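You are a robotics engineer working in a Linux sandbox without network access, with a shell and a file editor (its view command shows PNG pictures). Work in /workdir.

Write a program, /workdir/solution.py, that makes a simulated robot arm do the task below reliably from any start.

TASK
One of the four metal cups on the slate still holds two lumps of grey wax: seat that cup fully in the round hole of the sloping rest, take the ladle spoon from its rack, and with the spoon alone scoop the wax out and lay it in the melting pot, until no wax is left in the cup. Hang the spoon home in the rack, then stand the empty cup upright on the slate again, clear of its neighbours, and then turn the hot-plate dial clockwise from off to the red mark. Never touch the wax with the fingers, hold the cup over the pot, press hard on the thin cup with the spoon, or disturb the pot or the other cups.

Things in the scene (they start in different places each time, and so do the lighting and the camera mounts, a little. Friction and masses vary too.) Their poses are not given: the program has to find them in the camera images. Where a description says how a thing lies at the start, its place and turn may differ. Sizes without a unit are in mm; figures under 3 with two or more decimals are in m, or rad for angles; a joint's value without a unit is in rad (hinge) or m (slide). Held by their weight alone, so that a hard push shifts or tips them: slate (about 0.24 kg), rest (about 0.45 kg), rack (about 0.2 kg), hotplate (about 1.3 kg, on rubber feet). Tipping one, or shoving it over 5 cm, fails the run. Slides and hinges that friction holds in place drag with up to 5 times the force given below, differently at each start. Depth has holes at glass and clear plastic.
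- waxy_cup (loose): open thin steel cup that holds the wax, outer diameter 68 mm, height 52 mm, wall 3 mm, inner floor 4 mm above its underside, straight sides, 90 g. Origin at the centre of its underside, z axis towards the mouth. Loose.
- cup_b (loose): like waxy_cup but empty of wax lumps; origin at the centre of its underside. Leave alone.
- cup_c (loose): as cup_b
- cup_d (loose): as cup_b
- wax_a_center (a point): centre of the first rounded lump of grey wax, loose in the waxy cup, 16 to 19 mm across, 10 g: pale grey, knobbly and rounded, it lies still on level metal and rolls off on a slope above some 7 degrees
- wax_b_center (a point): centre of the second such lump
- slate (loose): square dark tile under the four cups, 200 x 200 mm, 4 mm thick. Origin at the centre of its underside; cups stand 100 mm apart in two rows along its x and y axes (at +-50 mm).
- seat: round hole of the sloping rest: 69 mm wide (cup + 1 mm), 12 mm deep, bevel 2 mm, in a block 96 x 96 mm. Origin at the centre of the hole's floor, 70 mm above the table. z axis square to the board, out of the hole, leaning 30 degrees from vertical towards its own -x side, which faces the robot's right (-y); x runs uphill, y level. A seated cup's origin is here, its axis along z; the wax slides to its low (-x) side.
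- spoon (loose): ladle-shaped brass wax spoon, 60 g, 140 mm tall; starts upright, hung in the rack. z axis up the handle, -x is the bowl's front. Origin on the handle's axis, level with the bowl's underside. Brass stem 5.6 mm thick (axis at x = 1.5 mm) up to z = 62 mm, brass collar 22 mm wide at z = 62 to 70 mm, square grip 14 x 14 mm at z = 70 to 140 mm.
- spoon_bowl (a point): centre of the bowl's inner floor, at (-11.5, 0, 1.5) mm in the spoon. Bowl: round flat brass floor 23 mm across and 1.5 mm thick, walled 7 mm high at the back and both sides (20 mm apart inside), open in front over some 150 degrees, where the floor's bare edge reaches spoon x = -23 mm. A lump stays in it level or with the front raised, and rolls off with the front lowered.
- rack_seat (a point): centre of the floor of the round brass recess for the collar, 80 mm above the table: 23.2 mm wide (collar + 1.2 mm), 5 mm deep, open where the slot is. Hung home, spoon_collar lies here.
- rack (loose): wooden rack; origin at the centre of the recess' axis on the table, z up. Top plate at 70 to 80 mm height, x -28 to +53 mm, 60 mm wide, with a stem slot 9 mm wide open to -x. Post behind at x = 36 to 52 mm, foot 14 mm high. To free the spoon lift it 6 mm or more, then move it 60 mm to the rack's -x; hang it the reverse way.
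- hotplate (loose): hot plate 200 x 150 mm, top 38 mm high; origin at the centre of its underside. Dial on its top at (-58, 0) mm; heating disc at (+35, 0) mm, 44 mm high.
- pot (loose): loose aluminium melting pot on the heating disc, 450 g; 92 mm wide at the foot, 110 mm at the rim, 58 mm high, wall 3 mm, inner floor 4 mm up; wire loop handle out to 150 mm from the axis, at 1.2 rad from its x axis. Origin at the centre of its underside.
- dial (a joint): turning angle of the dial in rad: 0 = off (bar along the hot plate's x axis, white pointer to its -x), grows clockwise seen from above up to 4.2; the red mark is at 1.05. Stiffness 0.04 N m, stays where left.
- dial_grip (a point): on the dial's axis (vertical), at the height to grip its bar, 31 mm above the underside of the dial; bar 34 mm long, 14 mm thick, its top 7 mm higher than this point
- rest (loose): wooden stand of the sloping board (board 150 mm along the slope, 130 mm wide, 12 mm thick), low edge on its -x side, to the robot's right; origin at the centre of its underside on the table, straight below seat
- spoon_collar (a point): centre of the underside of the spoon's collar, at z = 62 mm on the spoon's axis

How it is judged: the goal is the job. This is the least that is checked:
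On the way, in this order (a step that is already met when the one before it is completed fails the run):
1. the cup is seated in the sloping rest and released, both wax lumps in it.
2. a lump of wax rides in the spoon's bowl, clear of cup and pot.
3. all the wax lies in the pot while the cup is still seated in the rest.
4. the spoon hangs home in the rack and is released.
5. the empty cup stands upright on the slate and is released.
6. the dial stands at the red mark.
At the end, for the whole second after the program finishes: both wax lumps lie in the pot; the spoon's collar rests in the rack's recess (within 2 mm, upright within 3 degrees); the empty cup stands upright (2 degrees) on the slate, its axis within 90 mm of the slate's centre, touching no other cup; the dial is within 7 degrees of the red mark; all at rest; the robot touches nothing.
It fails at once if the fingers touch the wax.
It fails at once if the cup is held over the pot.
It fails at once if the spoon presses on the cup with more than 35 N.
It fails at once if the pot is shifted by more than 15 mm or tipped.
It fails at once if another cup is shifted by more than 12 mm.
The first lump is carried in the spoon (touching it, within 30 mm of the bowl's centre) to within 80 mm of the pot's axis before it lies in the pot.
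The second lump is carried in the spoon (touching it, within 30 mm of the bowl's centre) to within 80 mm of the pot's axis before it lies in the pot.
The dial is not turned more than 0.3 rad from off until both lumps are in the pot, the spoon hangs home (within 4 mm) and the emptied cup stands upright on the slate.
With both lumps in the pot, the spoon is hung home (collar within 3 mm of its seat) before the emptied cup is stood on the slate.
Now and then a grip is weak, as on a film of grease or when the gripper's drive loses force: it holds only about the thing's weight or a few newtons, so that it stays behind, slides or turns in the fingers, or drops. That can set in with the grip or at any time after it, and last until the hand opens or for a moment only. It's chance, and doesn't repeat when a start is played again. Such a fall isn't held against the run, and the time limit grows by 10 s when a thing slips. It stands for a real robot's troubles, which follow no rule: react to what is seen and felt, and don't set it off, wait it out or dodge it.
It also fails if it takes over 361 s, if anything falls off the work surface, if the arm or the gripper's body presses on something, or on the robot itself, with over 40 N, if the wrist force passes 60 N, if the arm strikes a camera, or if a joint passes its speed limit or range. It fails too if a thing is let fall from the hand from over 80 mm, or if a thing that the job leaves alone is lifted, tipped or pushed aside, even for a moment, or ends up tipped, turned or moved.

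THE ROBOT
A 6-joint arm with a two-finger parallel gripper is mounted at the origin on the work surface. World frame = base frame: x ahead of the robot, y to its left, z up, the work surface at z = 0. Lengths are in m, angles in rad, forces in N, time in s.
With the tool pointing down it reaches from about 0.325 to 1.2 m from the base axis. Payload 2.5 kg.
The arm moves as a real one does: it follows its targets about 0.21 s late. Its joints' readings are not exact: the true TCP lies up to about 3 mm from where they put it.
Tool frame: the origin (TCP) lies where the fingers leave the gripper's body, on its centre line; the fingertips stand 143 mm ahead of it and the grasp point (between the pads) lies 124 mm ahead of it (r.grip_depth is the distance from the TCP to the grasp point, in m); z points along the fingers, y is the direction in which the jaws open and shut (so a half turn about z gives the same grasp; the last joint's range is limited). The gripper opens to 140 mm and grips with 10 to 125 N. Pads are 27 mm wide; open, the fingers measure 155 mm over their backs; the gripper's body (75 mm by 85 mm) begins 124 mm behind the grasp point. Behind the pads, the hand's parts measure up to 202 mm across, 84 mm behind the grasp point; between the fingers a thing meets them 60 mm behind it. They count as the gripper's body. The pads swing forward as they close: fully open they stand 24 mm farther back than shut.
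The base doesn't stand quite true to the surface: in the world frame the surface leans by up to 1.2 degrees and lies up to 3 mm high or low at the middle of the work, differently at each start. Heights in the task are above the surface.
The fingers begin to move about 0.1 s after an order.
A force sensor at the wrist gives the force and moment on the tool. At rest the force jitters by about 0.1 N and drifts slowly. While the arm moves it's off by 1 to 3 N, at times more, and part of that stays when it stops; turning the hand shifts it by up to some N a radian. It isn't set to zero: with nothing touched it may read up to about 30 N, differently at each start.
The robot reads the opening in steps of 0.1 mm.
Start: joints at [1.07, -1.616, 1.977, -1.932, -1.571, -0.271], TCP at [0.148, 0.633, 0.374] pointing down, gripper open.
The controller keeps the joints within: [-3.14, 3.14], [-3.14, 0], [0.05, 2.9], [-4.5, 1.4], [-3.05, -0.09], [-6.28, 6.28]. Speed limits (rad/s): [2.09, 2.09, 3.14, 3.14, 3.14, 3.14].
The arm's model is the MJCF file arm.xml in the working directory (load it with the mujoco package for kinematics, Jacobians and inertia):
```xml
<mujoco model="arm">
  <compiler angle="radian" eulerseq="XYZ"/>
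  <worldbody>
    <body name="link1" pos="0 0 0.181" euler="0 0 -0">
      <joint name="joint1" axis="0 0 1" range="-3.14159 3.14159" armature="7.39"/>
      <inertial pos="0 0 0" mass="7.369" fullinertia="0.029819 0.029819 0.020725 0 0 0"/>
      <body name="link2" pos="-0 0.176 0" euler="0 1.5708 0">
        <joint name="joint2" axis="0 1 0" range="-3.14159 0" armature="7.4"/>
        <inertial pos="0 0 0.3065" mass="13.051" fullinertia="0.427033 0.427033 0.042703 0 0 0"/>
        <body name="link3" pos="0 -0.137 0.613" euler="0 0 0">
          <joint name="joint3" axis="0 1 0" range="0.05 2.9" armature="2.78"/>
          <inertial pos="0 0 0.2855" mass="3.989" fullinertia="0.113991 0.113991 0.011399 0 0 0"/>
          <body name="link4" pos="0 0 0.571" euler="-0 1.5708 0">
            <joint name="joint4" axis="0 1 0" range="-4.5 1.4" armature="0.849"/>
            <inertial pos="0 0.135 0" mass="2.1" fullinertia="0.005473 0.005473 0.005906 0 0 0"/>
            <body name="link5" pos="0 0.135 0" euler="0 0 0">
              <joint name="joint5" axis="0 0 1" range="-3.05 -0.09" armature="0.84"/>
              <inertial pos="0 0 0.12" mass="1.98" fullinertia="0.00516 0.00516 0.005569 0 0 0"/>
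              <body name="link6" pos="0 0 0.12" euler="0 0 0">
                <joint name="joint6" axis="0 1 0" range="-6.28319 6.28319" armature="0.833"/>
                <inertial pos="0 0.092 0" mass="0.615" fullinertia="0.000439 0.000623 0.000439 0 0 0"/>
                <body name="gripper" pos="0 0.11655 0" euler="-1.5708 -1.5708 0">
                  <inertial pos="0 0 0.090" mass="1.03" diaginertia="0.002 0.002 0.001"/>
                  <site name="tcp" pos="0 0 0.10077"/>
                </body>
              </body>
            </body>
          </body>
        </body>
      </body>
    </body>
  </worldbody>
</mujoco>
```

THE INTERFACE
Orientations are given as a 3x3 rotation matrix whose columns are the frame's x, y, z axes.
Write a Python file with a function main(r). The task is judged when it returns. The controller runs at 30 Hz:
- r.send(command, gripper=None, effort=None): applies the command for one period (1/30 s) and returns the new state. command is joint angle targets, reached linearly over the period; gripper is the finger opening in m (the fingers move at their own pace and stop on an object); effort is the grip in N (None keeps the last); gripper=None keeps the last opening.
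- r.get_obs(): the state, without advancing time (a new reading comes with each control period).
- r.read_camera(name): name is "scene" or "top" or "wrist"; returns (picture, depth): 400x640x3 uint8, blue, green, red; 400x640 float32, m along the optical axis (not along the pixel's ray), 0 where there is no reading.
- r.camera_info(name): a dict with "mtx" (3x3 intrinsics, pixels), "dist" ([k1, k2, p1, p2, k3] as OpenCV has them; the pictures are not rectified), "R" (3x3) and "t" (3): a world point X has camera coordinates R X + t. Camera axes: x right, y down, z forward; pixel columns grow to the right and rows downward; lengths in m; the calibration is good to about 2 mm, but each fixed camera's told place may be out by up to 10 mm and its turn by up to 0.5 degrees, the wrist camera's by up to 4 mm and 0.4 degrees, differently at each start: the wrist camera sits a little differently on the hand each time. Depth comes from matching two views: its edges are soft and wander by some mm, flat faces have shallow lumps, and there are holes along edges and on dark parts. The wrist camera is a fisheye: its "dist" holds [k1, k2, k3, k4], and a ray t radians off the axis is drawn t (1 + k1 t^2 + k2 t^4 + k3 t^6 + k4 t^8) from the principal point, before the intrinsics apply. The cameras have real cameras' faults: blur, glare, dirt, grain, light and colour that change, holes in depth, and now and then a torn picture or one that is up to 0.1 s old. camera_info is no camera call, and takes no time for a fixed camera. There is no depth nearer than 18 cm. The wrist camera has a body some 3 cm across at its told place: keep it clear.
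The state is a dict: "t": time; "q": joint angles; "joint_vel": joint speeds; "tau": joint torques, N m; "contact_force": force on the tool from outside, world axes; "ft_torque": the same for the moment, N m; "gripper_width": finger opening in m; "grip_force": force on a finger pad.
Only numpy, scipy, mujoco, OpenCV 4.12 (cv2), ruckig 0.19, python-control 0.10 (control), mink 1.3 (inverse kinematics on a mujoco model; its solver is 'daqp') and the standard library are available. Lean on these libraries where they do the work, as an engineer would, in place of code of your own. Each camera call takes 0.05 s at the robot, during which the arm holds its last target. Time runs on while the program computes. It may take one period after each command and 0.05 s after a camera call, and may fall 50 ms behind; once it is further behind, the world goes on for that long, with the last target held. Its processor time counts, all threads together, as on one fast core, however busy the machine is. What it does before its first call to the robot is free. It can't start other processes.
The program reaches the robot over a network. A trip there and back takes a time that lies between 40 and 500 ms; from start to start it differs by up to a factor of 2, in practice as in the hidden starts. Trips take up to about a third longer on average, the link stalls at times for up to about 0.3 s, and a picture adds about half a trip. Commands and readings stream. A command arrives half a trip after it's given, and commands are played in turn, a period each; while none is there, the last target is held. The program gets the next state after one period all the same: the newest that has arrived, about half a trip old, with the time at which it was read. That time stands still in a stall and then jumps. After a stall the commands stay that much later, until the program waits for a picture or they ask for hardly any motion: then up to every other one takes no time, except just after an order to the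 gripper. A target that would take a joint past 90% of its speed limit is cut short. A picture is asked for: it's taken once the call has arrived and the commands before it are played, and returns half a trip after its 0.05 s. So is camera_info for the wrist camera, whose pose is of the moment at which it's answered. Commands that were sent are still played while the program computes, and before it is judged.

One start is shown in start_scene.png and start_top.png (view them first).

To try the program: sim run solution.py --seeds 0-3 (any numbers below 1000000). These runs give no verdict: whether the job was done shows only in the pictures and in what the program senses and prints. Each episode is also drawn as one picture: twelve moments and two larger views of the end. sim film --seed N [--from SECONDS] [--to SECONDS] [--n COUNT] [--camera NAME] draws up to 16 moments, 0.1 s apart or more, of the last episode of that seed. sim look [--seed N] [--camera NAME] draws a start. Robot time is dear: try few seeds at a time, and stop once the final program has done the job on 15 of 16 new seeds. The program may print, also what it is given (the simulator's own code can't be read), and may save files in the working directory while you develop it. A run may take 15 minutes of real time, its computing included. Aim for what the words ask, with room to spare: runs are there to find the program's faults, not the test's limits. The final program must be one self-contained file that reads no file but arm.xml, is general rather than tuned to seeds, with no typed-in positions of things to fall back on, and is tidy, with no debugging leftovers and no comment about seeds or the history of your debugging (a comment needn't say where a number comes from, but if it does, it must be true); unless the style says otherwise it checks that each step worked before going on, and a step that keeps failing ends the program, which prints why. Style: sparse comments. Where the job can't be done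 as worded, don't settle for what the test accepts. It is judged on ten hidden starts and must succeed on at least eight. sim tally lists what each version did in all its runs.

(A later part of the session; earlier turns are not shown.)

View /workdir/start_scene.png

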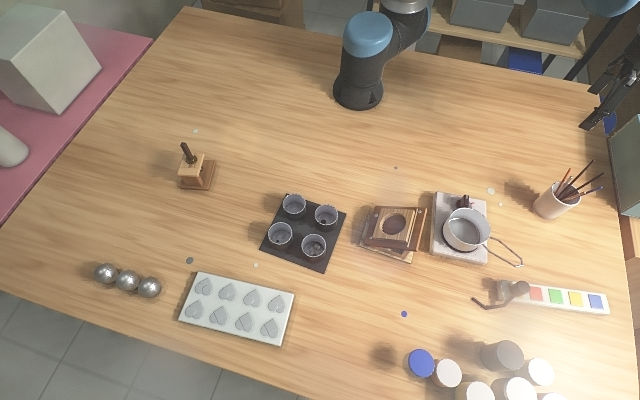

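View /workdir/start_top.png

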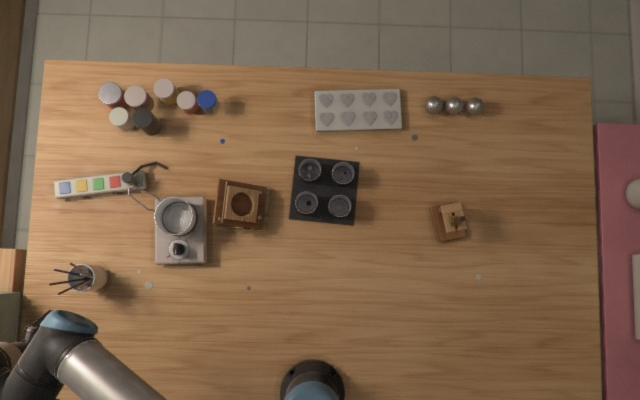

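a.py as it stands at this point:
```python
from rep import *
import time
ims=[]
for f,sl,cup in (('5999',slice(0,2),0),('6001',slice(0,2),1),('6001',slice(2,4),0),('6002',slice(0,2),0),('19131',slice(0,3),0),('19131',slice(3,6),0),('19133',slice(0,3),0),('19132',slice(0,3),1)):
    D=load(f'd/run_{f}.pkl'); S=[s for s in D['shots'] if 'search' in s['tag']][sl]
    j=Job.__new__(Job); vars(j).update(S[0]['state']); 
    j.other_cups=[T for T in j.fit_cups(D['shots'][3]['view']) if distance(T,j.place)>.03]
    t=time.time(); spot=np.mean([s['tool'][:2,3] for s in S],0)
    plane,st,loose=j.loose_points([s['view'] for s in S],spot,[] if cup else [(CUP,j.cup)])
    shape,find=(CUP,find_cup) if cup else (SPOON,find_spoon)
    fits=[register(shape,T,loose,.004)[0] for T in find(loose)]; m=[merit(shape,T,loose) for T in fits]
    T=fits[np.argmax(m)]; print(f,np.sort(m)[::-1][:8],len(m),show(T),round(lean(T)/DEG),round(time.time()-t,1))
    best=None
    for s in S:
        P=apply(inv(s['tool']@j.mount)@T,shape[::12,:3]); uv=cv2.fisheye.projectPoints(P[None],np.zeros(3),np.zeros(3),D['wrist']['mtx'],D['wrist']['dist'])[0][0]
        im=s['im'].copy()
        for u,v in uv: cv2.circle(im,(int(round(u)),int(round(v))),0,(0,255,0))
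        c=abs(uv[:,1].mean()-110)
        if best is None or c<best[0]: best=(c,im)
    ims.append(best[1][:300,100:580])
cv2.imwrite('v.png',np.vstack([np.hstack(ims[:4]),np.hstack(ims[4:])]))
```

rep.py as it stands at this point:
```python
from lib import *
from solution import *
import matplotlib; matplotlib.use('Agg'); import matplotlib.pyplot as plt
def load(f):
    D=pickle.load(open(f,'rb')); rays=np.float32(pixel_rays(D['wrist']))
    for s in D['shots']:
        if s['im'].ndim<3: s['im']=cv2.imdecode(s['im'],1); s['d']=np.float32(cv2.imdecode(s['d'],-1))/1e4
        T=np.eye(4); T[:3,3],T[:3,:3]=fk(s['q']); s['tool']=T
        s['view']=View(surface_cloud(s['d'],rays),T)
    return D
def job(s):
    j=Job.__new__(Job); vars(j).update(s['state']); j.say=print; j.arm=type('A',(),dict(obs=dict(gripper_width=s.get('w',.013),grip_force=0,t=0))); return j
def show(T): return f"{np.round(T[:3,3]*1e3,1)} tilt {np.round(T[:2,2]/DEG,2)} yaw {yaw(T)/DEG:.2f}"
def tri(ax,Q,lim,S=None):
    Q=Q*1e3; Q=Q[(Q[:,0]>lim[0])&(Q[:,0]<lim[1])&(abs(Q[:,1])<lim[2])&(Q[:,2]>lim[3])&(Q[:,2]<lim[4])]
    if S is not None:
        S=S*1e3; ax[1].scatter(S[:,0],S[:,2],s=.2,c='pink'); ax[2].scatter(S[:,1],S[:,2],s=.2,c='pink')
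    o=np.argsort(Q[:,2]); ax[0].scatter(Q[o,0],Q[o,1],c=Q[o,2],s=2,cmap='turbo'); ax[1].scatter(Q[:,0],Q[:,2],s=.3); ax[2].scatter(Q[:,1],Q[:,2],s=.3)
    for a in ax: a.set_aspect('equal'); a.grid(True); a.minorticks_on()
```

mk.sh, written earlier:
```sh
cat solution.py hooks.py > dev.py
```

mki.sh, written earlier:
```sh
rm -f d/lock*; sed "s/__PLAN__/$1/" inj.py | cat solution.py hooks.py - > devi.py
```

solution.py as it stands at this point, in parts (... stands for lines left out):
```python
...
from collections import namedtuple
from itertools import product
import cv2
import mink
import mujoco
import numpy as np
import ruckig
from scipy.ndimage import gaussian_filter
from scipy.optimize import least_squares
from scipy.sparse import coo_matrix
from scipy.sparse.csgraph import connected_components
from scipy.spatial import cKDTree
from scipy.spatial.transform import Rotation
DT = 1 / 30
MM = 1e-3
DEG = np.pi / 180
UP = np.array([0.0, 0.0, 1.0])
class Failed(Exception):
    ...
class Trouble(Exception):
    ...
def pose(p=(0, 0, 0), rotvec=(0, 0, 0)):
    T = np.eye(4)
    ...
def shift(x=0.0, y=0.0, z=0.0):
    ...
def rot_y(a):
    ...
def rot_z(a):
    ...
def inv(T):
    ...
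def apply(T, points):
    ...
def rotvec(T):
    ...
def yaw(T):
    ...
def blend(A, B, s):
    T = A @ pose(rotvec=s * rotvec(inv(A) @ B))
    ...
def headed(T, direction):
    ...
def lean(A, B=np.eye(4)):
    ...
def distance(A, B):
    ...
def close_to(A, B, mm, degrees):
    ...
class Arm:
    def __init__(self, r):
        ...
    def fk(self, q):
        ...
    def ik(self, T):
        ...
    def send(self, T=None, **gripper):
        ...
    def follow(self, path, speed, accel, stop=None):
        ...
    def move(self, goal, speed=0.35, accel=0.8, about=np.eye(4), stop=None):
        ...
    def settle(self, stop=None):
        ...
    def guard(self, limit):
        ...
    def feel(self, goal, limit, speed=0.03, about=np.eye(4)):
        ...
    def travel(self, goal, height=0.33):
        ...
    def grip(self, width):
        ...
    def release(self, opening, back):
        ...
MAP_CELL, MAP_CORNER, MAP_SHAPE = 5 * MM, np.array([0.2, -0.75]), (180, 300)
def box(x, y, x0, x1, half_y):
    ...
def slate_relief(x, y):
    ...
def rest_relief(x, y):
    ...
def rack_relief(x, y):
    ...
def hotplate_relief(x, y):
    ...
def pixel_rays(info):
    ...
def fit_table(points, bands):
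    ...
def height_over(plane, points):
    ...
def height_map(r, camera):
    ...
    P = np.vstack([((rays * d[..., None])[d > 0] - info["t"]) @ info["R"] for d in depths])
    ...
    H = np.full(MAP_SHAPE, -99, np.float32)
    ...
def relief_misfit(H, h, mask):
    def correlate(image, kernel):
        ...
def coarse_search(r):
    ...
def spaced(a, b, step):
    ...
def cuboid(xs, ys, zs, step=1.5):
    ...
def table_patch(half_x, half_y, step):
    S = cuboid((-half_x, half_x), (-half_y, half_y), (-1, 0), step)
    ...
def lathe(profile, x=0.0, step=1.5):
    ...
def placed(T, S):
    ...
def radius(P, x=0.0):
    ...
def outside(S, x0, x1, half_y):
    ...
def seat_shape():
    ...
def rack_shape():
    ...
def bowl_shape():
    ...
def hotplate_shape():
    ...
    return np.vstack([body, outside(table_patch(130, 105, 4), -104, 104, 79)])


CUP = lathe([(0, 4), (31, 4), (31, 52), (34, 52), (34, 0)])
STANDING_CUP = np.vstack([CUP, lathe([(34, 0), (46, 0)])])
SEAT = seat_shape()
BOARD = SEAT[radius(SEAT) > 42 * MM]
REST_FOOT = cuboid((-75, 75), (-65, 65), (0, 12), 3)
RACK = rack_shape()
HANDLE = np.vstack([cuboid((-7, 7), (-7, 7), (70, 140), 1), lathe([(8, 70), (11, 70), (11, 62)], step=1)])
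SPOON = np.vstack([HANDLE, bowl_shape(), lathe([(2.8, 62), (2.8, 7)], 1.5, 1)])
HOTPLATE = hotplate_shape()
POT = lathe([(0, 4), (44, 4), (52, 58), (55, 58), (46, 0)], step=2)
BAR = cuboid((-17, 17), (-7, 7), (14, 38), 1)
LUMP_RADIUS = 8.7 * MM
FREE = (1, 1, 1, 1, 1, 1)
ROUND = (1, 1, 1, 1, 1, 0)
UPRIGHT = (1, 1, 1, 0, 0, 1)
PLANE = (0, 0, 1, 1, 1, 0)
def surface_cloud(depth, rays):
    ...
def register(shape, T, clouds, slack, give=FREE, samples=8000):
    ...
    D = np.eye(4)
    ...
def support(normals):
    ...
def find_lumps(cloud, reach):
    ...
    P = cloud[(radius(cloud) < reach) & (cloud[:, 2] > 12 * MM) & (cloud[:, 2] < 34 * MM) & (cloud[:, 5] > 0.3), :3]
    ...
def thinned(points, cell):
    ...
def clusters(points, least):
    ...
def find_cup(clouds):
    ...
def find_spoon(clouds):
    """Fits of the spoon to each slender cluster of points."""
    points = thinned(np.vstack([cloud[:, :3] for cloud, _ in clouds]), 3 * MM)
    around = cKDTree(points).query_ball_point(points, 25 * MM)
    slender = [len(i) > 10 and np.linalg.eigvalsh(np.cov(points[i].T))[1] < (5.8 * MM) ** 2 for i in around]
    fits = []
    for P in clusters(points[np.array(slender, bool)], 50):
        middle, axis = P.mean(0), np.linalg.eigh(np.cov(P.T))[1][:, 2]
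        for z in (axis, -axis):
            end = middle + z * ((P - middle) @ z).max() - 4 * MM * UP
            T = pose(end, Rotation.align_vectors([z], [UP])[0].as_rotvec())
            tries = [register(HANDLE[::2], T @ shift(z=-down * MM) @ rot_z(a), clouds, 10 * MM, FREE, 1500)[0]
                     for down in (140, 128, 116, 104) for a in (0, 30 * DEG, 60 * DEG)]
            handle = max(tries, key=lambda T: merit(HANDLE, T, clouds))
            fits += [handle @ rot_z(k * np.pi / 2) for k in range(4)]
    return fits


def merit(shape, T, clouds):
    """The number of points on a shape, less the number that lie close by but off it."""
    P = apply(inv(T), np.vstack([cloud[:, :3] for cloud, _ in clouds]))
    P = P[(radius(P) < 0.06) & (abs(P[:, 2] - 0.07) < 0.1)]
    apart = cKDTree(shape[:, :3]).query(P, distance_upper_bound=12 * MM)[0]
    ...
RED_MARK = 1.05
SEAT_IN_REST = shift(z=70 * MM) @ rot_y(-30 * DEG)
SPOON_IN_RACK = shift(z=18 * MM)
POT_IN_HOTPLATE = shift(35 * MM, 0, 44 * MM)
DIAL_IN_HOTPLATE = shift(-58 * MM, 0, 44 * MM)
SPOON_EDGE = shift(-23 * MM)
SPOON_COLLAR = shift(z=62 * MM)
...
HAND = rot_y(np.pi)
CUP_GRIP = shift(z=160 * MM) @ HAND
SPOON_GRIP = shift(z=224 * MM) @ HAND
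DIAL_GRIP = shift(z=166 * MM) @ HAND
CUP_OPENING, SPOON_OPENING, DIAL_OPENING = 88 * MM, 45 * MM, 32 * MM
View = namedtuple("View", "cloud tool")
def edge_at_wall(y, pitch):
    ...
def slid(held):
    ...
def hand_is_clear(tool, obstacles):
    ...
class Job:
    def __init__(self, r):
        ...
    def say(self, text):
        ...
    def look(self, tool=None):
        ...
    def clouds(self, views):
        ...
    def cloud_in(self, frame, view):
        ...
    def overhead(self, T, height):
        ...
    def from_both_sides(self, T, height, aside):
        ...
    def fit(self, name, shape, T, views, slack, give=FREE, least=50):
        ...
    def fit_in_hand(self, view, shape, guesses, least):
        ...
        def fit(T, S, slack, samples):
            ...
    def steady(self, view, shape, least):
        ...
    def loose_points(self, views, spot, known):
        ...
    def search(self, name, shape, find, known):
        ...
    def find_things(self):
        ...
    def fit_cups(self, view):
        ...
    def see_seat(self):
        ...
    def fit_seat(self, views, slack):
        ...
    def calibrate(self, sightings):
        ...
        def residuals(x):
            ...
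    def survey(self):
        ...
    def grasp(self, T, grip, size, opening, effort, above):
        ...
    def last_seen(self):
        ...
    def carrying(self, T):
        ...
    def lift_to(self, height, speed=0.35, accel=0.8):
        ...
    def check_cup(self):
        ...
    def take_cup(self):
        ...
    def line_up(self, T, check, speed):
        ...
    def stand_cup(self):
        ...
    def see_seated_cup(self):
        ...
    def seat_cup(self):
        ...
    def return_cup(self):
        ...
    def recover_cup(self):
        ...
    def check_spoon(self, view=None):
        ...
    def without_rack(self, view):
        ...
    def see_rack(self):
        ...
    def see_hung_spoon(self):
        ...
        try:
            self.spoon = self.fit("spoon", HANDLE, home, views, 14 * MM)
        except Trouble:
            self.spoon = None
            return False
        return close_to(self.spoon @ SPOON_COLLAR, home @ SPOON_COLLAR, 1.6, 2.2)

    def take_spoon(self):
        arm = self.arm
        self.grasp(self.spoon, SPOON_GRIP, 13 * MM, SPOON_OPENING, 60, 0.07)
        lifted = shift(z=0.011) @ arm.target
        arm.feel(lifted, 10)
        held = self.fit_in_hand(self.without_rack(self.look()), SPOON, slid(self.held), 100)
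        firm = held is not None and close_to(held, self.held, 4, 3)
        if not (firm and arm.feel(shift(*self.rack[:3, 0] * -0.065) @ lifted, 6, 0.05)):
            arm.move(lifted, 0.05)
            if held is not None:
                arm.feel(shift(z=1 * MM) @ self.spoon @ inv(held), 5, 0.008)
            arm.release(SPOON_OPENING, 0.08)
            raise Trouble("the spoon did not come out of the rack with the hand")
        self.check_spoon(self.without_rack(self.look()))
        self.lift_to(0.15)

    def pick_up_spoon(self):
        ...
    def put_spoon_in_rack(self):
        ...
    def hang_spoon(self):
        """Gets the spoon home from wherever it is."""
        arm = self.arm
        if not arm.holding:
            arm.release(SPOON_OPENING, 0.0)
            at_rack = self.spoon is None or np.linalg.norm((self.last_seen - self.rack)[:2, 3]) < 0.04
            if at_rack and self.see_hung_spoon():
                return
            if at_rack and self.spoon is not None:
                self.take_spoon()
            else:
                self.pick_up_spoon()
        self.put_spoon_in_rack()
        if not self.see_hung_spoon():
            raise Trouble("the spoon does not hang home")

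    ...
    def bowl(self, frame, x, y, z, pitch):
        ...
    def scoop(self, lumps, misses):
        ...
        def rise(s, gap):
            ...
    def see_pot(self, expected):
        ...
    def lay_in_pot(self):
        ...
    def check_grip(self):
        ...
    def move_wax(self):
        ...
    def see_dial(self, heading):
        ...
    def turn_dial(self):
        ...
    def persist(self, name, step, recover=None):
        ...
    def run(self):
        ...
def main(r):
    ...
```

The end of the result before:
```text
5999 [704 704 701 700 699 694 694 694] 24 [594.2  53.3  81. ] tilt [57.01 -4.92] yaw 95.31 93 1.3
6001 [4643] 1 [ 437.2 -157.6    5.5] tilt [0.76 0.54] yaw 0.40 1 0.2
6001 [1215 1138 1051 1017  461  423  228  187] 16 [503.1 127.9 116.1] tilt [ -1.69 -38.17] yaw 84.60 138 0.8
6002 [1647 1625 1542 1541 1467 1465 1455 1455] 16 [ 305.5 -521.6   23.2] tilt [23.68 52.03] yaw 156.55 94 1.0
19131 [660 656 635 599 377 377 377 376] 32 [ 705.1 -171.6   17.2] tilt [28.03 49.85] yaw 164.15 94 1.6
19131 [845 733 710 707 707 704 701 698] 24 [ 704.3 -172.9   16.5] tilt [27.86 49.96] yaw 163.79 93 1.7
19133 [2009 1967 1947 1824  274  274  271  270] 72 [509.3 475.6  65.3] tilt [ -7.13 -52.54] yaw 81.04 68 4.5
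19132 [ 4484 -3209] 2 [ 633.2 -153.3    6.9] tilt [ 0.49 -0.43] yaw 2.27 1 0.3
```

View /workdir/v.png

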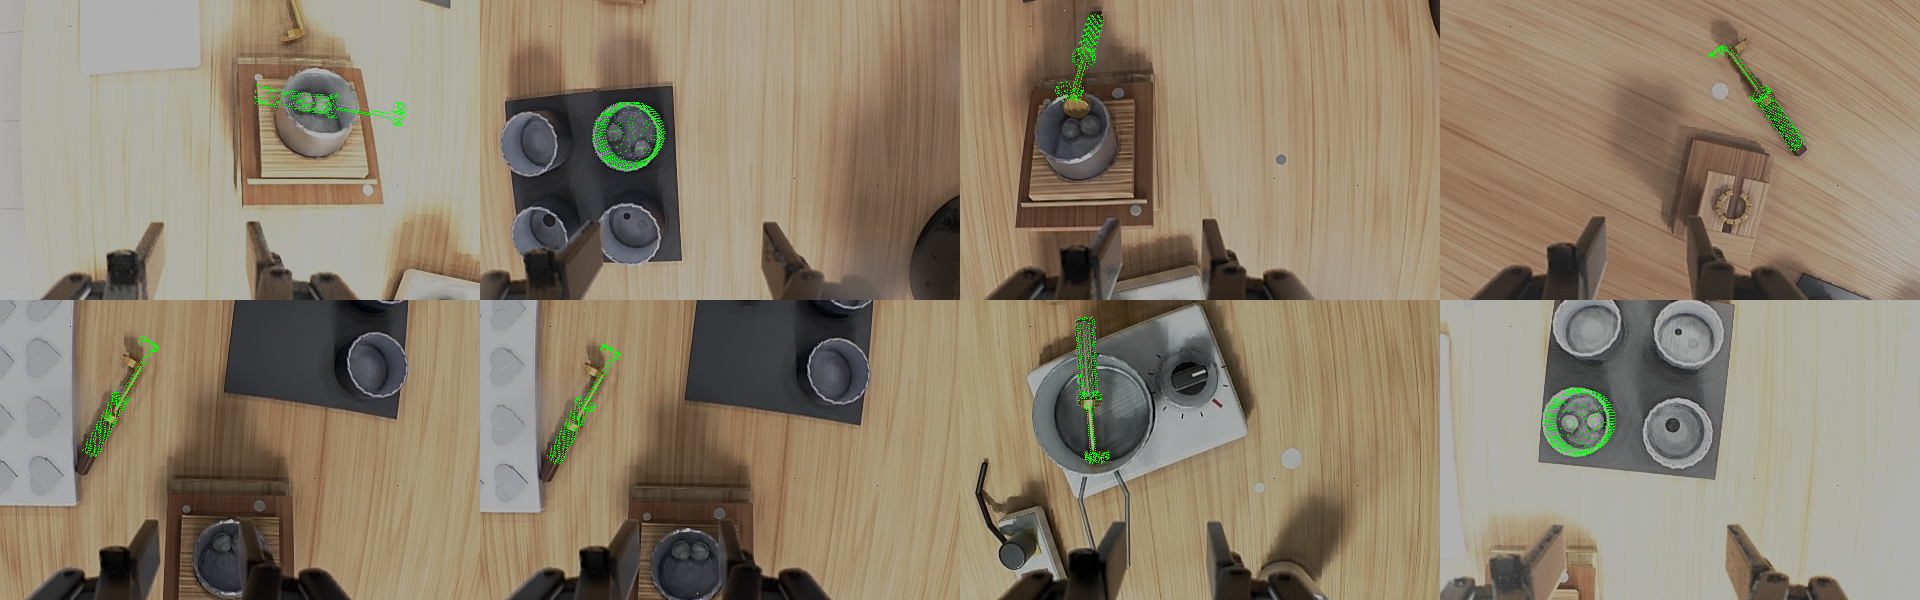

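```bash
cd /workdir; python - <<'E'
s=open('solution.py').read()
def between(a,b,new):
    global s
    i=s.index(a); j=s.index(b,i); s=s[:i]+new+s[j:]
between("    fits = []\n    for P in clusters(points[","def merit",'''    fits = []
    for P in clusters(points[np.array(slender, bool)], 50):
        middle, axis = P.mean(0), np.linalg.eigh(np.cov(P.T))[1][:, 2]
        if np.ptp(P @ axis) < 45 * MM:
            continue
        for z in (axis, -axis):
            end = middle + z * ((P - middle) @ z).max() - 4 * MM * UP
            T = pose(end, Rotation.align_vectors([z], [UP])[0].as_rotvec()) @ shift(z=-130 * MM)
            tries = [register(HANDLE[::2], T @ rot_z(a * DEG), clouds, 10 * MM, FREE, 1500)[0] for a in (0, 30, 60)]
            fits.append(max(tries, key=lambda T: merit(HANDLE, T, clouds)))
    fits.sort(key=lambda T: -merit(HANDLE, T, clouds))
    # The grip alone fixes neither the place along the axis nor which face is the front.
    return [max((T @ shift(z=mm * MM) @ rot_z(k * np.pi / 2) for mm in range(-30, 36, 4)),
                key=lambda T: merit(SPOON, T, clouds)) for T in fits[:3] for k in range(4)]


''')
open('solution.py','w').write(s)
E
sh mk.sh; python a.py
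```

View /workdir/v.png

```text
5999 [314 314 314 314 301 278 277 231] 12 [ 686.2 -158.5  -21.1] tilt [ 1.69 54.49] yaw 16.96 72 1.1
6001 [4643] 1 [ 437.2 -157.6    5.5] tilt [0.76 0.54] yaw 0.40 1 0.2
6001 [2243 1212 1062 1013  287  203  107   96] 12 [502.8 124.3 107.5] tilt [ -1.58 -39.33] yaw -92.70 137 1.1
6002 [2392 2171 2049 2014 1460 1457 1452 1448] 12 [ 307.  -512.3   21.9] tilt [24.8  51.53] yaw -25.10 94 1.2
19131 [ 357  191  190  171  -35  -42  -76 -125] 12 [ 701.4 -182.7   15.8] tilt [27.27 50.32] yaw 150.98 93 1.3
19131 [  -6  -14  -45  -73  -97 -108 -119 -126] 12 [672.6 -14.3   8.3] tilt [-57.19  -3.25] yaw 94.16 89 1.4
19133 [2009 1967 1949 1824  209  178  174  165] 12 [509.3 475.6  65.3] tilt [ -7.13 -52.54] yaw 81.05 68 2.2
19132 [ 4484 -3209] 2 [ 633.2 -153.3    6.9] tilt [ 0.49 -0.43] yaw 2.27 1 0.3
```

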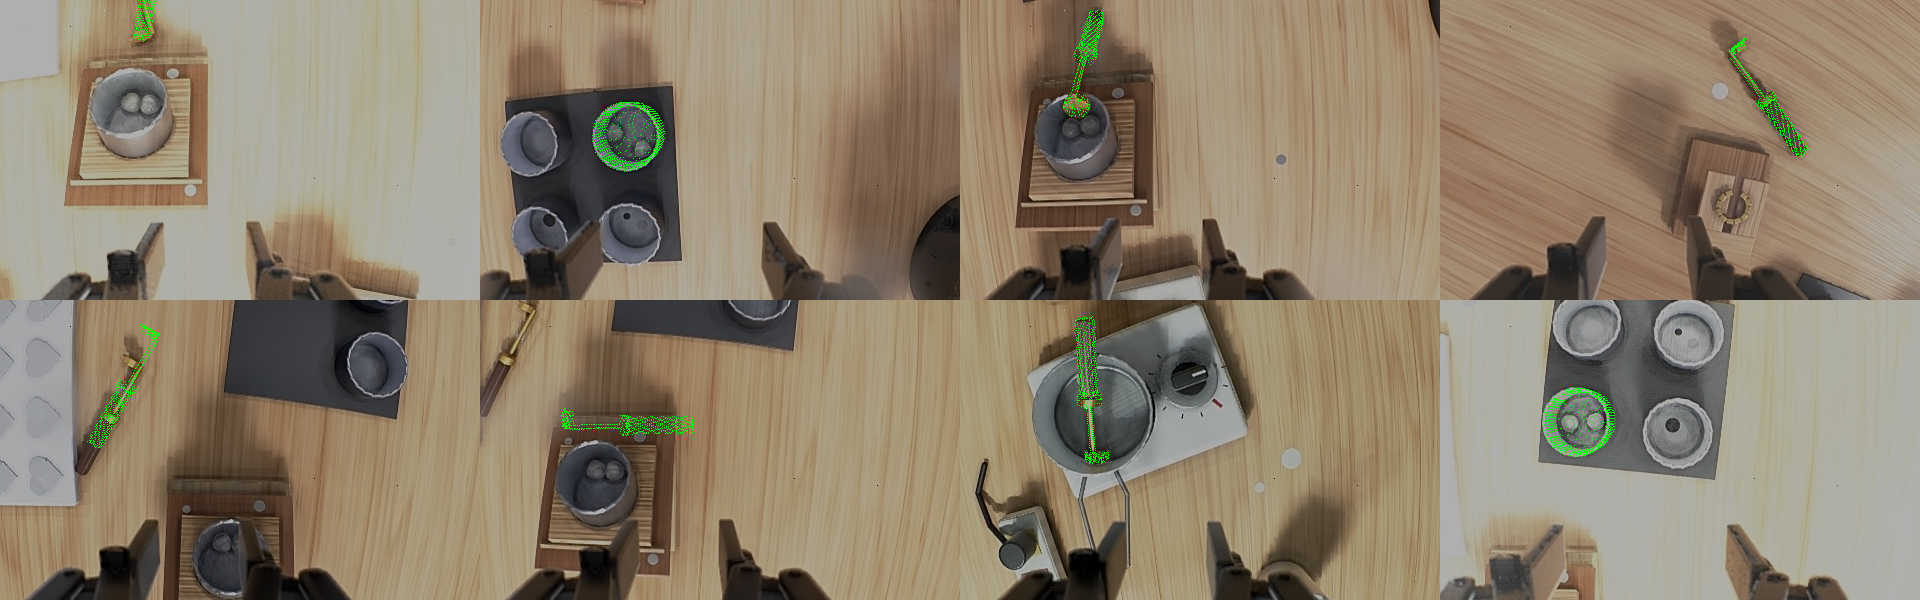

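```bash
cd /workdir; python - <<'E'
s=open('solution.py').read()
s=s.replace('''.as_rotvec()) @ shift(z=-130 * MM)
            tries = [register(HANDLE[::2], T @ rot_z(a * DEG), clouds, 10 * MM, FREE, 1500)[0] for a in (0, 30, 60)]
            fits.append(max(tries, key=lambda T: merit(HANDLE, T, clouds)))
    fits.sort(key=lambda T: -merit(HANDLE, T, clouds))''','''.as_rotvec())
            tries = [register(HANDLE[::2], T @ shift(z=-mm * MM) @ rot_z(a * DEG), clouds, 10 * MM, FREE, 1500)[0]
                     for mm in (135, 115, 95, 75) for a in (0, 30, 60)]
            fits.append(max(tries, key=lambda T: merit(HANDLE, T, clouds)))
    fits.sort(key=lambda T: -merit(HANDLE, T, clouds))''')
s=s.replace("cuboid((-75, 75), (-65, 65), (0, 12), 3)","cuboid((-80, 80), (-65, 65), (0, 12), 3)")
open('solution.py','w').write(s)
E
sh mk.sh; python a.py
```

View /workdir/v.png

```text
5999 [318 311 311 311 311 302 295 270] 12 [685.6  42.   39. ] tilt [  2.15 -55.15] yaw 15.60 106 1.3
6001 [4643] 1 [ 437.2 -157.6    5.5] tilt [0.76 0.54] yaw 0.40 1 0.2
6001 [1012  320  283  268  248  220  127  109] 12 [505.  123.3 108.6] tilt [ -2.79 -38.71] yaw 174.09 137 1.3
6002 [2370 2370 2113 2113 2016 2015 1994 1994] 12 [ 307.4 -511.7   21.8] tilt [24.75 51.55] yaw -25.03 94 1.6
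19131 [1164 1053  986  902   11    5   -2  -43] 12 [ 719.  -149.    13.6] tilt [27.58 50.17] yaw 150.74 92 1.7
19131 [1772 1538 1389 1172    0  -25 -133 -147] 12 [ 718.6 -148.8   13.6] tilt [27.63 50.14] yaw 150.77 92 2.1
19133 [2009 1967 1949 1824  185  175  173  156] 12 [509.3 475.6  65.3] tilt [ -7.13 -52.54] yaw 81.05 68 3.5
19132 [ 4484 -3209] 2 [ 633.2 -153.3    6.9] tilt [ 0.49 -0.43] yaw 2.27 1 0.3
```

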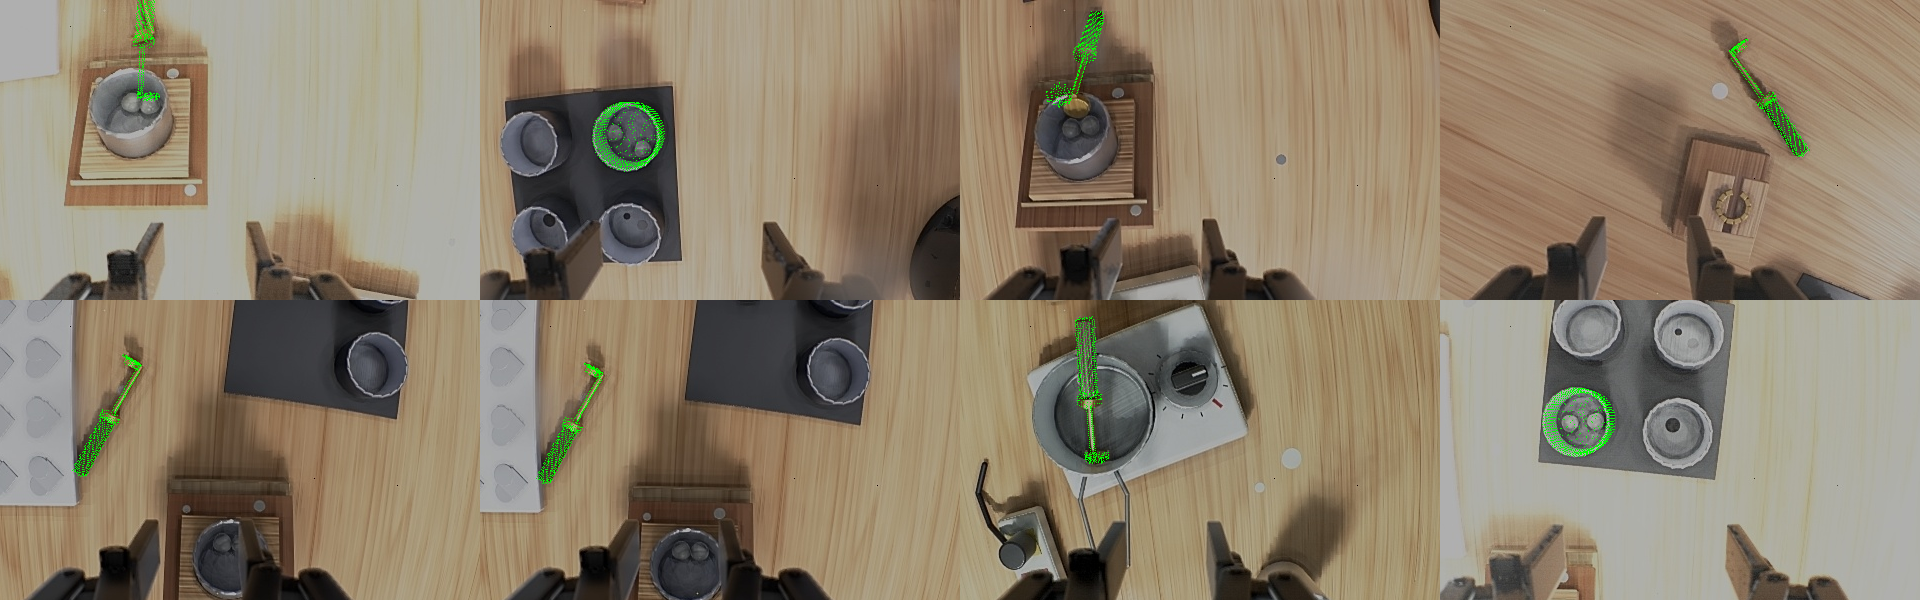

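```bash
cd /workdir; sh mki.sh "[[(2,6.3,15,.006)],[(2,31,15,.006)],[(2,15,15,.006)],[(2,1.8,1,.0025),(2,99,1,0)][:1]]"; sim run devi.py --seeds 13-16 > o5.txt; grep -v "held\|low supp" o5.txt | cut -c1-170
```

```text
seed 13: ran (257.43 s, 17.84 s of it while the program computed)
  peaks (forces smoothed over 0.04 s; joint_speed as a share of its limit): {'wrist_N': 44.16, 'joint_speed': 0.54}
  printed:
    PLAN [(2, 31, 15, 0.006)]
    [  0.0 s] done: find the things
    [ 25.3 s] done: survey them closely
    [ 45.8 s] done: seat the cup
    INJECTED 88.3417
    [ 88.8 s] trouble: the thing fell out of the hand
    [106.3 s]    search [546.9 368.8  54. ] tilt [ 7.5  46.07] yaw 80.70 lean 55
       felt something 183.3 lay_in_pot
    [188.4 s] lumps in the pot: 2
    [191.4 s] done: move the wax
    [212.6 s] done: hang the spoon
    [234.1 s] done: return the cup
    [240.2 s] the dial stands at 0.8 deg
    [255.2 s] the dial stands at 60.8 deg
    [255.2 s] done: turn the dial
    REC d/run_29811.pkl
seed 14: ran (87.18 s, 12.23 s of it while the program computed)
  peaks (forces smoothed over 0.04 s; joint_speed as a share of its limit): {'wrist_N': 4.37, 'joint_speed': 0.61}
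  printed:
    PLAN [(2, 6.3, 15, 0.006)]
    [  0.0 s] done: find the things
    [ 24.6 s] done: survey them closely
    [ 45.2 s] done: seat the cup
    INJECTED 62.8917
    [ 63.3 s] trouble: the thing fell out of the hand
    [ 78.7 s]    search [646.1 -39.5  15.6] tilt [-54.08  18.72] yaw 69.98 lean 93
    Stopped: a pose is out of the arm's reach
    REC d/run_29815.pkl
seed 15: ran (212.7 s, 9.97 s of it while the program computed)
  peaks (forces smoothed over 0.04 s; joint_speed as a share of its limit): {'wrist_N': 16.16, 'joint_speed': 0.56}
  printed:
    PLAN [(2, 15, 15, 0.006)]
    [  0.0 s] done: find the things
    [ 23.3 s] done: survey them closely
    [ 43.0 s] done: seat the cup
    [ 57.5 s] trouble: the spoon did not come out of the rack with the hand
    INJECTED 69.425
    [ 71.6 s] trouble: the spoon did not come out of the rack with the hand
    [116.8 s] lumps in the pot: 1
    [146.7 s] lumps in the pot: 2
    [149.4 s] done: move the wax
    [169.4 s] done: hang the spoon
    [190.0 s] done: return the cup
    [195.5 s] the dial stands at -0.2 deg
    [210.6 s] the dial stands at 61.3 deg
    [210.6 s] done: turn the dial
    REC d/run_29817.pkl
seed 16: ran (188.25 s, 9.55 s of it while the program computed)
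  peaks (forces smoothed over 0.04 s; joint_speed as a share of its limit): {'wrist_N': 8.62, 'joint_speed': 0.47}
  printed:
    PLAN [(2, 1.8, 1, 0.0025)]
    [  0.0 s] done: find the things
    [ 24.2 s] done: survey them closely
    [ 46.0 s] done: seat the cup
    INJECTED 58.3833
    [ 60.6 s] it moved in the fingers by 6 mm, 0 deg
    [ 91.6 s] lumps in the pot: 1
    [121.0 s] lumps in the pot: 2
    [123.7 s] done: move the wax
    [143.6 s] done: hang the spoon
    [165.6 s] done: return the cup
    [171.7 s] the dial stands at -0.6 deg
    [186.2 s] the dial stands at 61.7 deg
    [186.2 s] done: turn the dial
    REC d/run_29814.pkl
seed 13 drawn, picture: /workdir/pics/film_41_13.png
seed 14 drawn, picture: /workdir/pics/film_41_14.png
seed 15 drawn, picture: /workdir/pics/film_41_15.png
seed 16 drawn, picture: /workdir/pics/film_41_16.png
4 run
```

```bash
cd /workdir; cat > a.py <<'E'
from rep import *
D=load('d/run_29817.pkl')
for q,k,o in D['log'][::3]:
    if 52<o['t']<58: print(round(o['t'],2),k,round(o['grip_force'],1),round(o['gripper_width']*1e3,1),o['contact_force'].round(1),fk(o['q'])[0]*1e3)
for s in D['shots']:
    if 'take_spoon' in s['tag']:
        j=Job.__new__(Job); vars(j).update(s['state']); j.arm=type('A',(),dict(obs=dict(gripper_width=s['w'])))
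        h=j.fit_in_hand(j.without_rack(s['view']),SPOON,slid(j.held),100); print(s['t'],h is not None and show(h))
D=load('d/run_29815.pkl')
for q,k,o in D['log'][-260::20]: print(round(o['t'],2),q,fk(q)[0],fk(q)[1][:,2])
D=load('d/run_29811.pkl'); L=D['log']
F=np.array([o['contact_force'] for _,_,o in L]); t=np.array([o['t'] for _,_,o in L]); d=np.linalg.norm(F[15:]-F[:-15],axis=1)
print([(round(a,1),round(b)) for a,b in zip(t[15:][d>9],d[d>9])][::3])
E
python a.py; sed -n '/^seed 13/,/^seed 14/p' o5.txt | sed -n '20,45p'; sim film --seed 13 --from 106 --to 140 --n 16; sim film --seed 13 --from 178 --to 189 --n 12 --camera wrist
```

```text
52.01 {} 0.0 45.0 [-2.2 -1.3  2.2] [ 493.148  -346.2549  236.3422]
52.11 {} 0.0 45.0 [-2.2 -1.4  2.2] [ 493.1473 -346.2628  235.7119]
52.21 {'gripper': np.float64(0.045)} 0.0 45.0 [-2.2 -1.4  2.3] [ 493.1763 -346.2778  235.4872]
52.31 {'gripper': np.float64(0.0414)} 0.0 45.0 [-2.2 -1.4  2.4] [ 493.1648 -346.2761  235.3708]
52.39 {'gripper': np.float64(0.0378)} 0.0 45.0 [-2.4 -1.3  2.3] [ 493.1784 -346.2722  235.3446]
52.51 {'gripper': np.float64(0.0342)} 0.0 43.1 [-2.3 -1.2  2.3] [ 493.1694 -346.2837  235.3319]
52.61 {'gripper': np.float64(0.030600000000000002)} 0.0 39.7 [-2.4 -1.3  2.4] [ 493.1845 -346.2671  235.3374]
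52.7 {'gripper': np.float64(0.027000000000000003)} 0.0 36.8 [-2.3 -1.2  2.4] [ 493.1849 -346.2666  235.3296]
52.81 {'gripper': np.float64(0.023400000000000004)} 0.0 32.5 [-2.3 -1.4  2.3] [ 493.1751 -346.279   235.3339]
52.91 {'gripper': np.float64(0.019800000000000005)} 0.0 29.0 [-2.2 -1.2  2.3] [ 493.1735 -346.2553  235.2988]
53.01 {'gripper': np.float64(0.016200000000000006)} 0.0 25.3 [-2.3 -1.2  2.3] [ 493.162  -346.2776  235.3082]
53.09 {'gripper': np.float64(0.012600000000000007)} 0.0 22.5 [-2.2 -1.2  2.2] [ 493.1774 -346.2801  235.3138]
53.21 {'gripper': 0.0} 0.0 18.1 [-2.3 -1.3  2.3] [ 493.1769 -346.2753  235.3435]
53.3 {} 0.1 15.1 [-2.4 -1.1  2.2] [ 493.1733 -346.2756  235.3351]
53.41 {} 58.2 13.1 [-2.4 -1.   5.3] [ 493.2194 -346.3224  235.4207]
53.51 {} 59.8 13.1 [-2.4 -1.5  3.5] [ 493.2125 -346.3296  235.4169]
53.61 {} 14.5 13.8 [-2.4 -1.3  1.6] [ 493.1917 -346.2877  235.3671]
53.71 {} 8.3 13.8 [-2.2 -1.3  2.4] [ 493.1742 -346.2537  235.321 ]
53.81 {} 8.2 13.8 [-2.3 -1.4  2.4] [ 493.1819 -346.2882  235.3344]
53.9 {} 8.2 13.8 [-2.3 -1.5  2.2] [ 493.1948 -346.2902  235.3549]
53.98 {} 8.1 13.8 [-2.2 -1.2  1.5] [ 493.1453 -346.2274  235.3945]
54.11 {} 7.9 13.8 [-2.6 -1.7  1.7] [ 493.1322 -346.2071  236.4558]
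54.2 {} 7.5 13.8 [-2.7 -1.5  1.4] [ 493.1319 -346.2171  238.2112]
54.31 {} 6.9 13.8 [-2.7 -1.1  1.6] [ 493.158  -346.2372  240.9315]
54.41 {} 58.2 12.8 [-2.5 -1.4  1.7] [ 493.1703 -346.2679  243.3658]
54.49 {} 58.2 12.8 [-2.8 -1.4  1.6] [ 493.1593 -346.2748  244.7726]
54.61 {} 58.2 12.8 [-2.3 -1.3  1.8] [ 493.1815 -346.2698  245.7878]
54.71 {} 58.2 12.8 [-2.2 -1.3  1.6] [ 493.1645 -346.2306  246.061 ]
55.05 {} 58.2 12.8 [-2.5 -1.5  1.6] [ 493.1509 -346.2266  246.266 ]
55.17 {} 58.2 12.8 [-2.4 -1.4  1.6] [ 493.1426 -346.2515  246.2603]
55.27 {} 58.2 12.8 [-2.4 -1.5  1.7] [ 493.1516 -346.2307  246.2679]
55.38 {} 58.2 12.8 [-2.2 -1.3  1.6] [ 493.1531 -346.235   246.2699]
55.48 {} 58.2 12.8 [-2.4 -1.4  1.7] [ 493.1408 -346.2431  246.2585]
55.58 {} 58.2 12.8 [-2.3 -1.4  1.7] [ 493.1445 -346.2497  246.2572]
55.67 {} 58.2 12.8 [-2.3 -1.6  1.7] [ 493.226  -346.2748  246.1407]
55.77 {} 58.2 12.8 [-2.2 -1.3  1.6] [ 493.5015 -346.3396  245.7003]
55.87 {} 58.2 12.8 [-2.3 -1.6  1.7] [ 493.8227 -346.4026  245.1895]
55.98 {} 58.2 12.8 [-2.3 -1.5  1.5] [ 494.2513 -346.5205  244.5202]
56.07 {} 58.2 12.8 [-2.3 -1.2  1.4] [ 494.617  -346.6293  243.934 ]
56.17 {} 58.2 12.8 [-2.2 -1.5  1.7] [ 494.9502 -346.7206  243.3845]
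56.27 {} 58.2 12.8 [-2.  -1.3  1.7] [ 495.0884 -346.76    243.1767]
56.37 {} 58.2 12.8 [-2.2 -1.3  1.7] [ 495.1489 -346.7496  243.0685]
56.48 {} 58.2 12.8 [-2.2 -1.5  1.8] [ 495.1625 -346.7637  243.0081]
56.57 {} 0.0 20.7 [-2.3 -1.5  2.7] [ 495.198  -346.7832  243.012 ]
56.67 {} 0.0 44.0 [-2.5 -1.4  2.6] [ 495.2069 -346.8038  243.042 ]
56.77 {} 0.0 45.0 [-2.3 -1.3  2.4] [ 495.21   -346.8023  243.0523]
56.88 {} 0.0 45.0 [-2.2 -1.4  2.5] [ 495.2164 -346.8092  243.0646]
56.98 {} 0.0 45.0 [-2.3 -1.5  2.4] [ 495.2145 -346.814   243.0734]
57.08 {} 0.0 45.0 [-2.3 -1.5  1.9] [ 495.1788 -346.7714  243.4553]
57.17 {} 0.0 45.0 [-2.3 -1.2  1.3] [ 495.2169 -346.7769  246.0031]
57.27 {} 0.0 45.0 [-2.8 -0.8  1.1] [ 495.3113 -346.8757  252.2407]
57.38 {} 0.0 45.0 [-1.8 -0.7  2. ] [ 495.6824 -347.2037  265.693 ]
57.48 {} 0.0 45.0 [-2.9 -0.2  1.7] [ 496.164  -347.6382  281.9577]
57.57 {'gripper': 0.045} 0.0 45.0 [-2.1 -1.6  2.1] [ 496.5493 -347.9757  296.9739]
57.67 {} 0.0 45.0 [-2.3 -2.1  2.5] [ 496.8402 -348.203   310.7775]
57.77 {} 0.0 45.0 [-2.4 -1.3  3.2] [ 496.9028 -348.2358  317.476 ]
57.88 {} 0.0 45.0 [-2.3 -1.7  2.7] [ 496.8797 -348.1572  321.0325]
57.98 {} 0.0 45.0 [-2.2 -1.5  2.2] [ 496.8517 -348.1196  322.281 ]
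54.7333 [ -1.4   0.  230.7] tilt [0.86 0.  ] yaw 180.00
69.0333 [ -0.7   0.  235. ] tilt [0.09 0.  ] yaw 180.00
83.4167 [ -1.2   0.  224. ] tilt [0.57 0.  ] yaw 180.00
85.9333 [ -0.9   0.  223.8] tilt [0.46 0.  ] yaw 180.00
69.04 [-0.2004 -1.6772  2.0153 -1.9089 -1.5708  1.5007] [0.6163 0.0524 0.3838] [ 0.  0. -1.]
69.71 [-0.346  -1.6095  1.9532 -1.9145 -1.5708  1.3551] [ 0.6553 -0.0513  0.3838] [ 0. -0. -1.]
73.22 [-0.346  -1.6099  1.9536 -1.9145 -1.5708  1.3551] [ 0.6551 -0.0512  0.3838] [ 0. -0. -1.]
73.87 [-0.3477 -1.7381  2.0667 -1.8995 -1.5708  1.3533] [ 0.5843 -0.0267  0.3838] [-0. -0. -1.]
74.56 [-0.3477 -1.7385  2.0671 -1.8994 -1.5708  1.3533] [ 0.584  -0.0266  0.3838] [-0. -0. -1.]
75.6 [-0.2594 -1.8495  2.1504 -1.8717 -1.5708  1.4416] [0.5247 0.0407 0.3838] [ 0.  0. -1.]
76.23 [-0.2404 -1.8689  2.1636 -1.8654 -1.5708  1.4606] [0.5138 0.0532 0.3838] [ 0.  0. -1.]
77.32 [-0.1736 -1.7862  2.1045 -1.8891 -1.5708  1.5275] [0.5534 0.0796 0.3838] [ 0. -0. -1.]
77.97 [-0.1038 -1.6879  2.0246 -1.9075 -1.5708  1.5972] [0.6022 0.1122 0.3838] [ 0.  0. -1.]
82.91 [-0.1038 -1.6879  2.0246 -1.9075 -1.5708  1.5972] [0.6022 0.1122 0.3838] [ 0.  0. -1.]
83.53 [-0.0875 -1.781   2.1559 -2.0709 -1.697   1.3332] [0.5602 0.0981 0.3725] [ 0.1124 -0.1363 -0.9843]
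84.21 [-0.1815 -2.0876  2.5853 -2.7031 -1.7464  0.372 ] [0.4399 0.0576 0.3401] [ 0.5426 -0.2772 -0.793 ]
84.91 [-0.3331 -2.237   2.7194 -2.8386 -1.5709  0.0001] [0.4023 0.0449 0.3292] [ 0.6682 -0.2313 -0.7071]
[(np.float64(183.3), 11), (np.float64(183.4), 18), (np.float64(183.5), 21), (np.float64(183.6), 30), (np.float64(183.7), 41), (np.float64(183.8), 23), (np.float64(184.0), 18), (np.float64(184.1), 32), (np.float64(184.2), 47), (np.float64(184.3), 25), (np.float64(184.4), 14)]
    [132.2 s]    held [ 20.9  -0.  250.4] tilt [-9.16  0.  ] yaw -180.00 grip 49 w 12.1
    [152.5 s]    held [ -1.    0.  223.8] tilt [0.17 0.  ] yaw 180.00 grip 58 w 13.1
    [159.9 s]    held [ -0.9   0.  223.8] tilt [0.14 0.  ] yaw 180.00 grip 58 w 13.1
    [161.9 s]    held [ -1.1   0.  223.7] tilt [0.23 0.  ] yaw 180.00 grip 58 w 13.1
    [174.5 s]    held [ -1.6   0.  223.5] tilt [0.48 0.  ] yaw 180.00 grip 58 w 13.1
    [179.2 s]    held [ -1.3   0.  223.6] tilt [0.32 0.  ] yaw 180.00 grip 58 w 13.1
       felt something 183.3 lay_in_pot
    [188.4 s]    held [ -0.9   0.  223.8] tilt [0.08 0.  ] yaw 180.00 grip 58 w 13.1
    [188.4 s] lumps in the pot: 2
    [191.4 s]    held [ -0.9   0.  223.6] tilt [0.16 0.  ] yaw 180.00 grip 58 w 13.1
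    [191.4 s] done: move the wax
    [197.2 s]    held [ -0.7   0.  223.8] tilt [-0.03  0.  ] yaw 180.00 grip 58 w 13.1
    [202.2 s]    held [ -0.9   0.  223.7] tilt [0.14 0.  ] yaw 180.00 grip 58 w 13.1
    [212.6 s] done: hang the spoon
    [222.6 s]    held [ -0.7   0.  160.4] tilt [0.13 0.  ] yaw 180.00 grip 21 w 66.3
    [226.0 s]    held [ -0.7   0.  160.4] tilt [0.08 0.  ] yaw 180.00 grip 21 w 66.3
    [228.7 s]    held [ -0.6   0.  160.4] tilt [0.07 0.  ] yaw 180.00 grip 21 w 66.3
    [234.1 s] done: return the cup
    [240.2 s] the dial stands at 0.8 deg
    [255.2 s] the dial stands at 60.8 deg
    [255.2 s] done: turn the dial
    REC d/run_29811.pkl
seed 14: ran (87.18 s, 12.23 s of it while the program computed)
seed 13 drawn, picture: /workdir/pics/film_41_13.png
seed 14 drawn, picture: /workdir/pics/film_41_14.png
picture: /workdir/pics/part_4_13.png
picture: /workdir/pics/part_5_13.png
```

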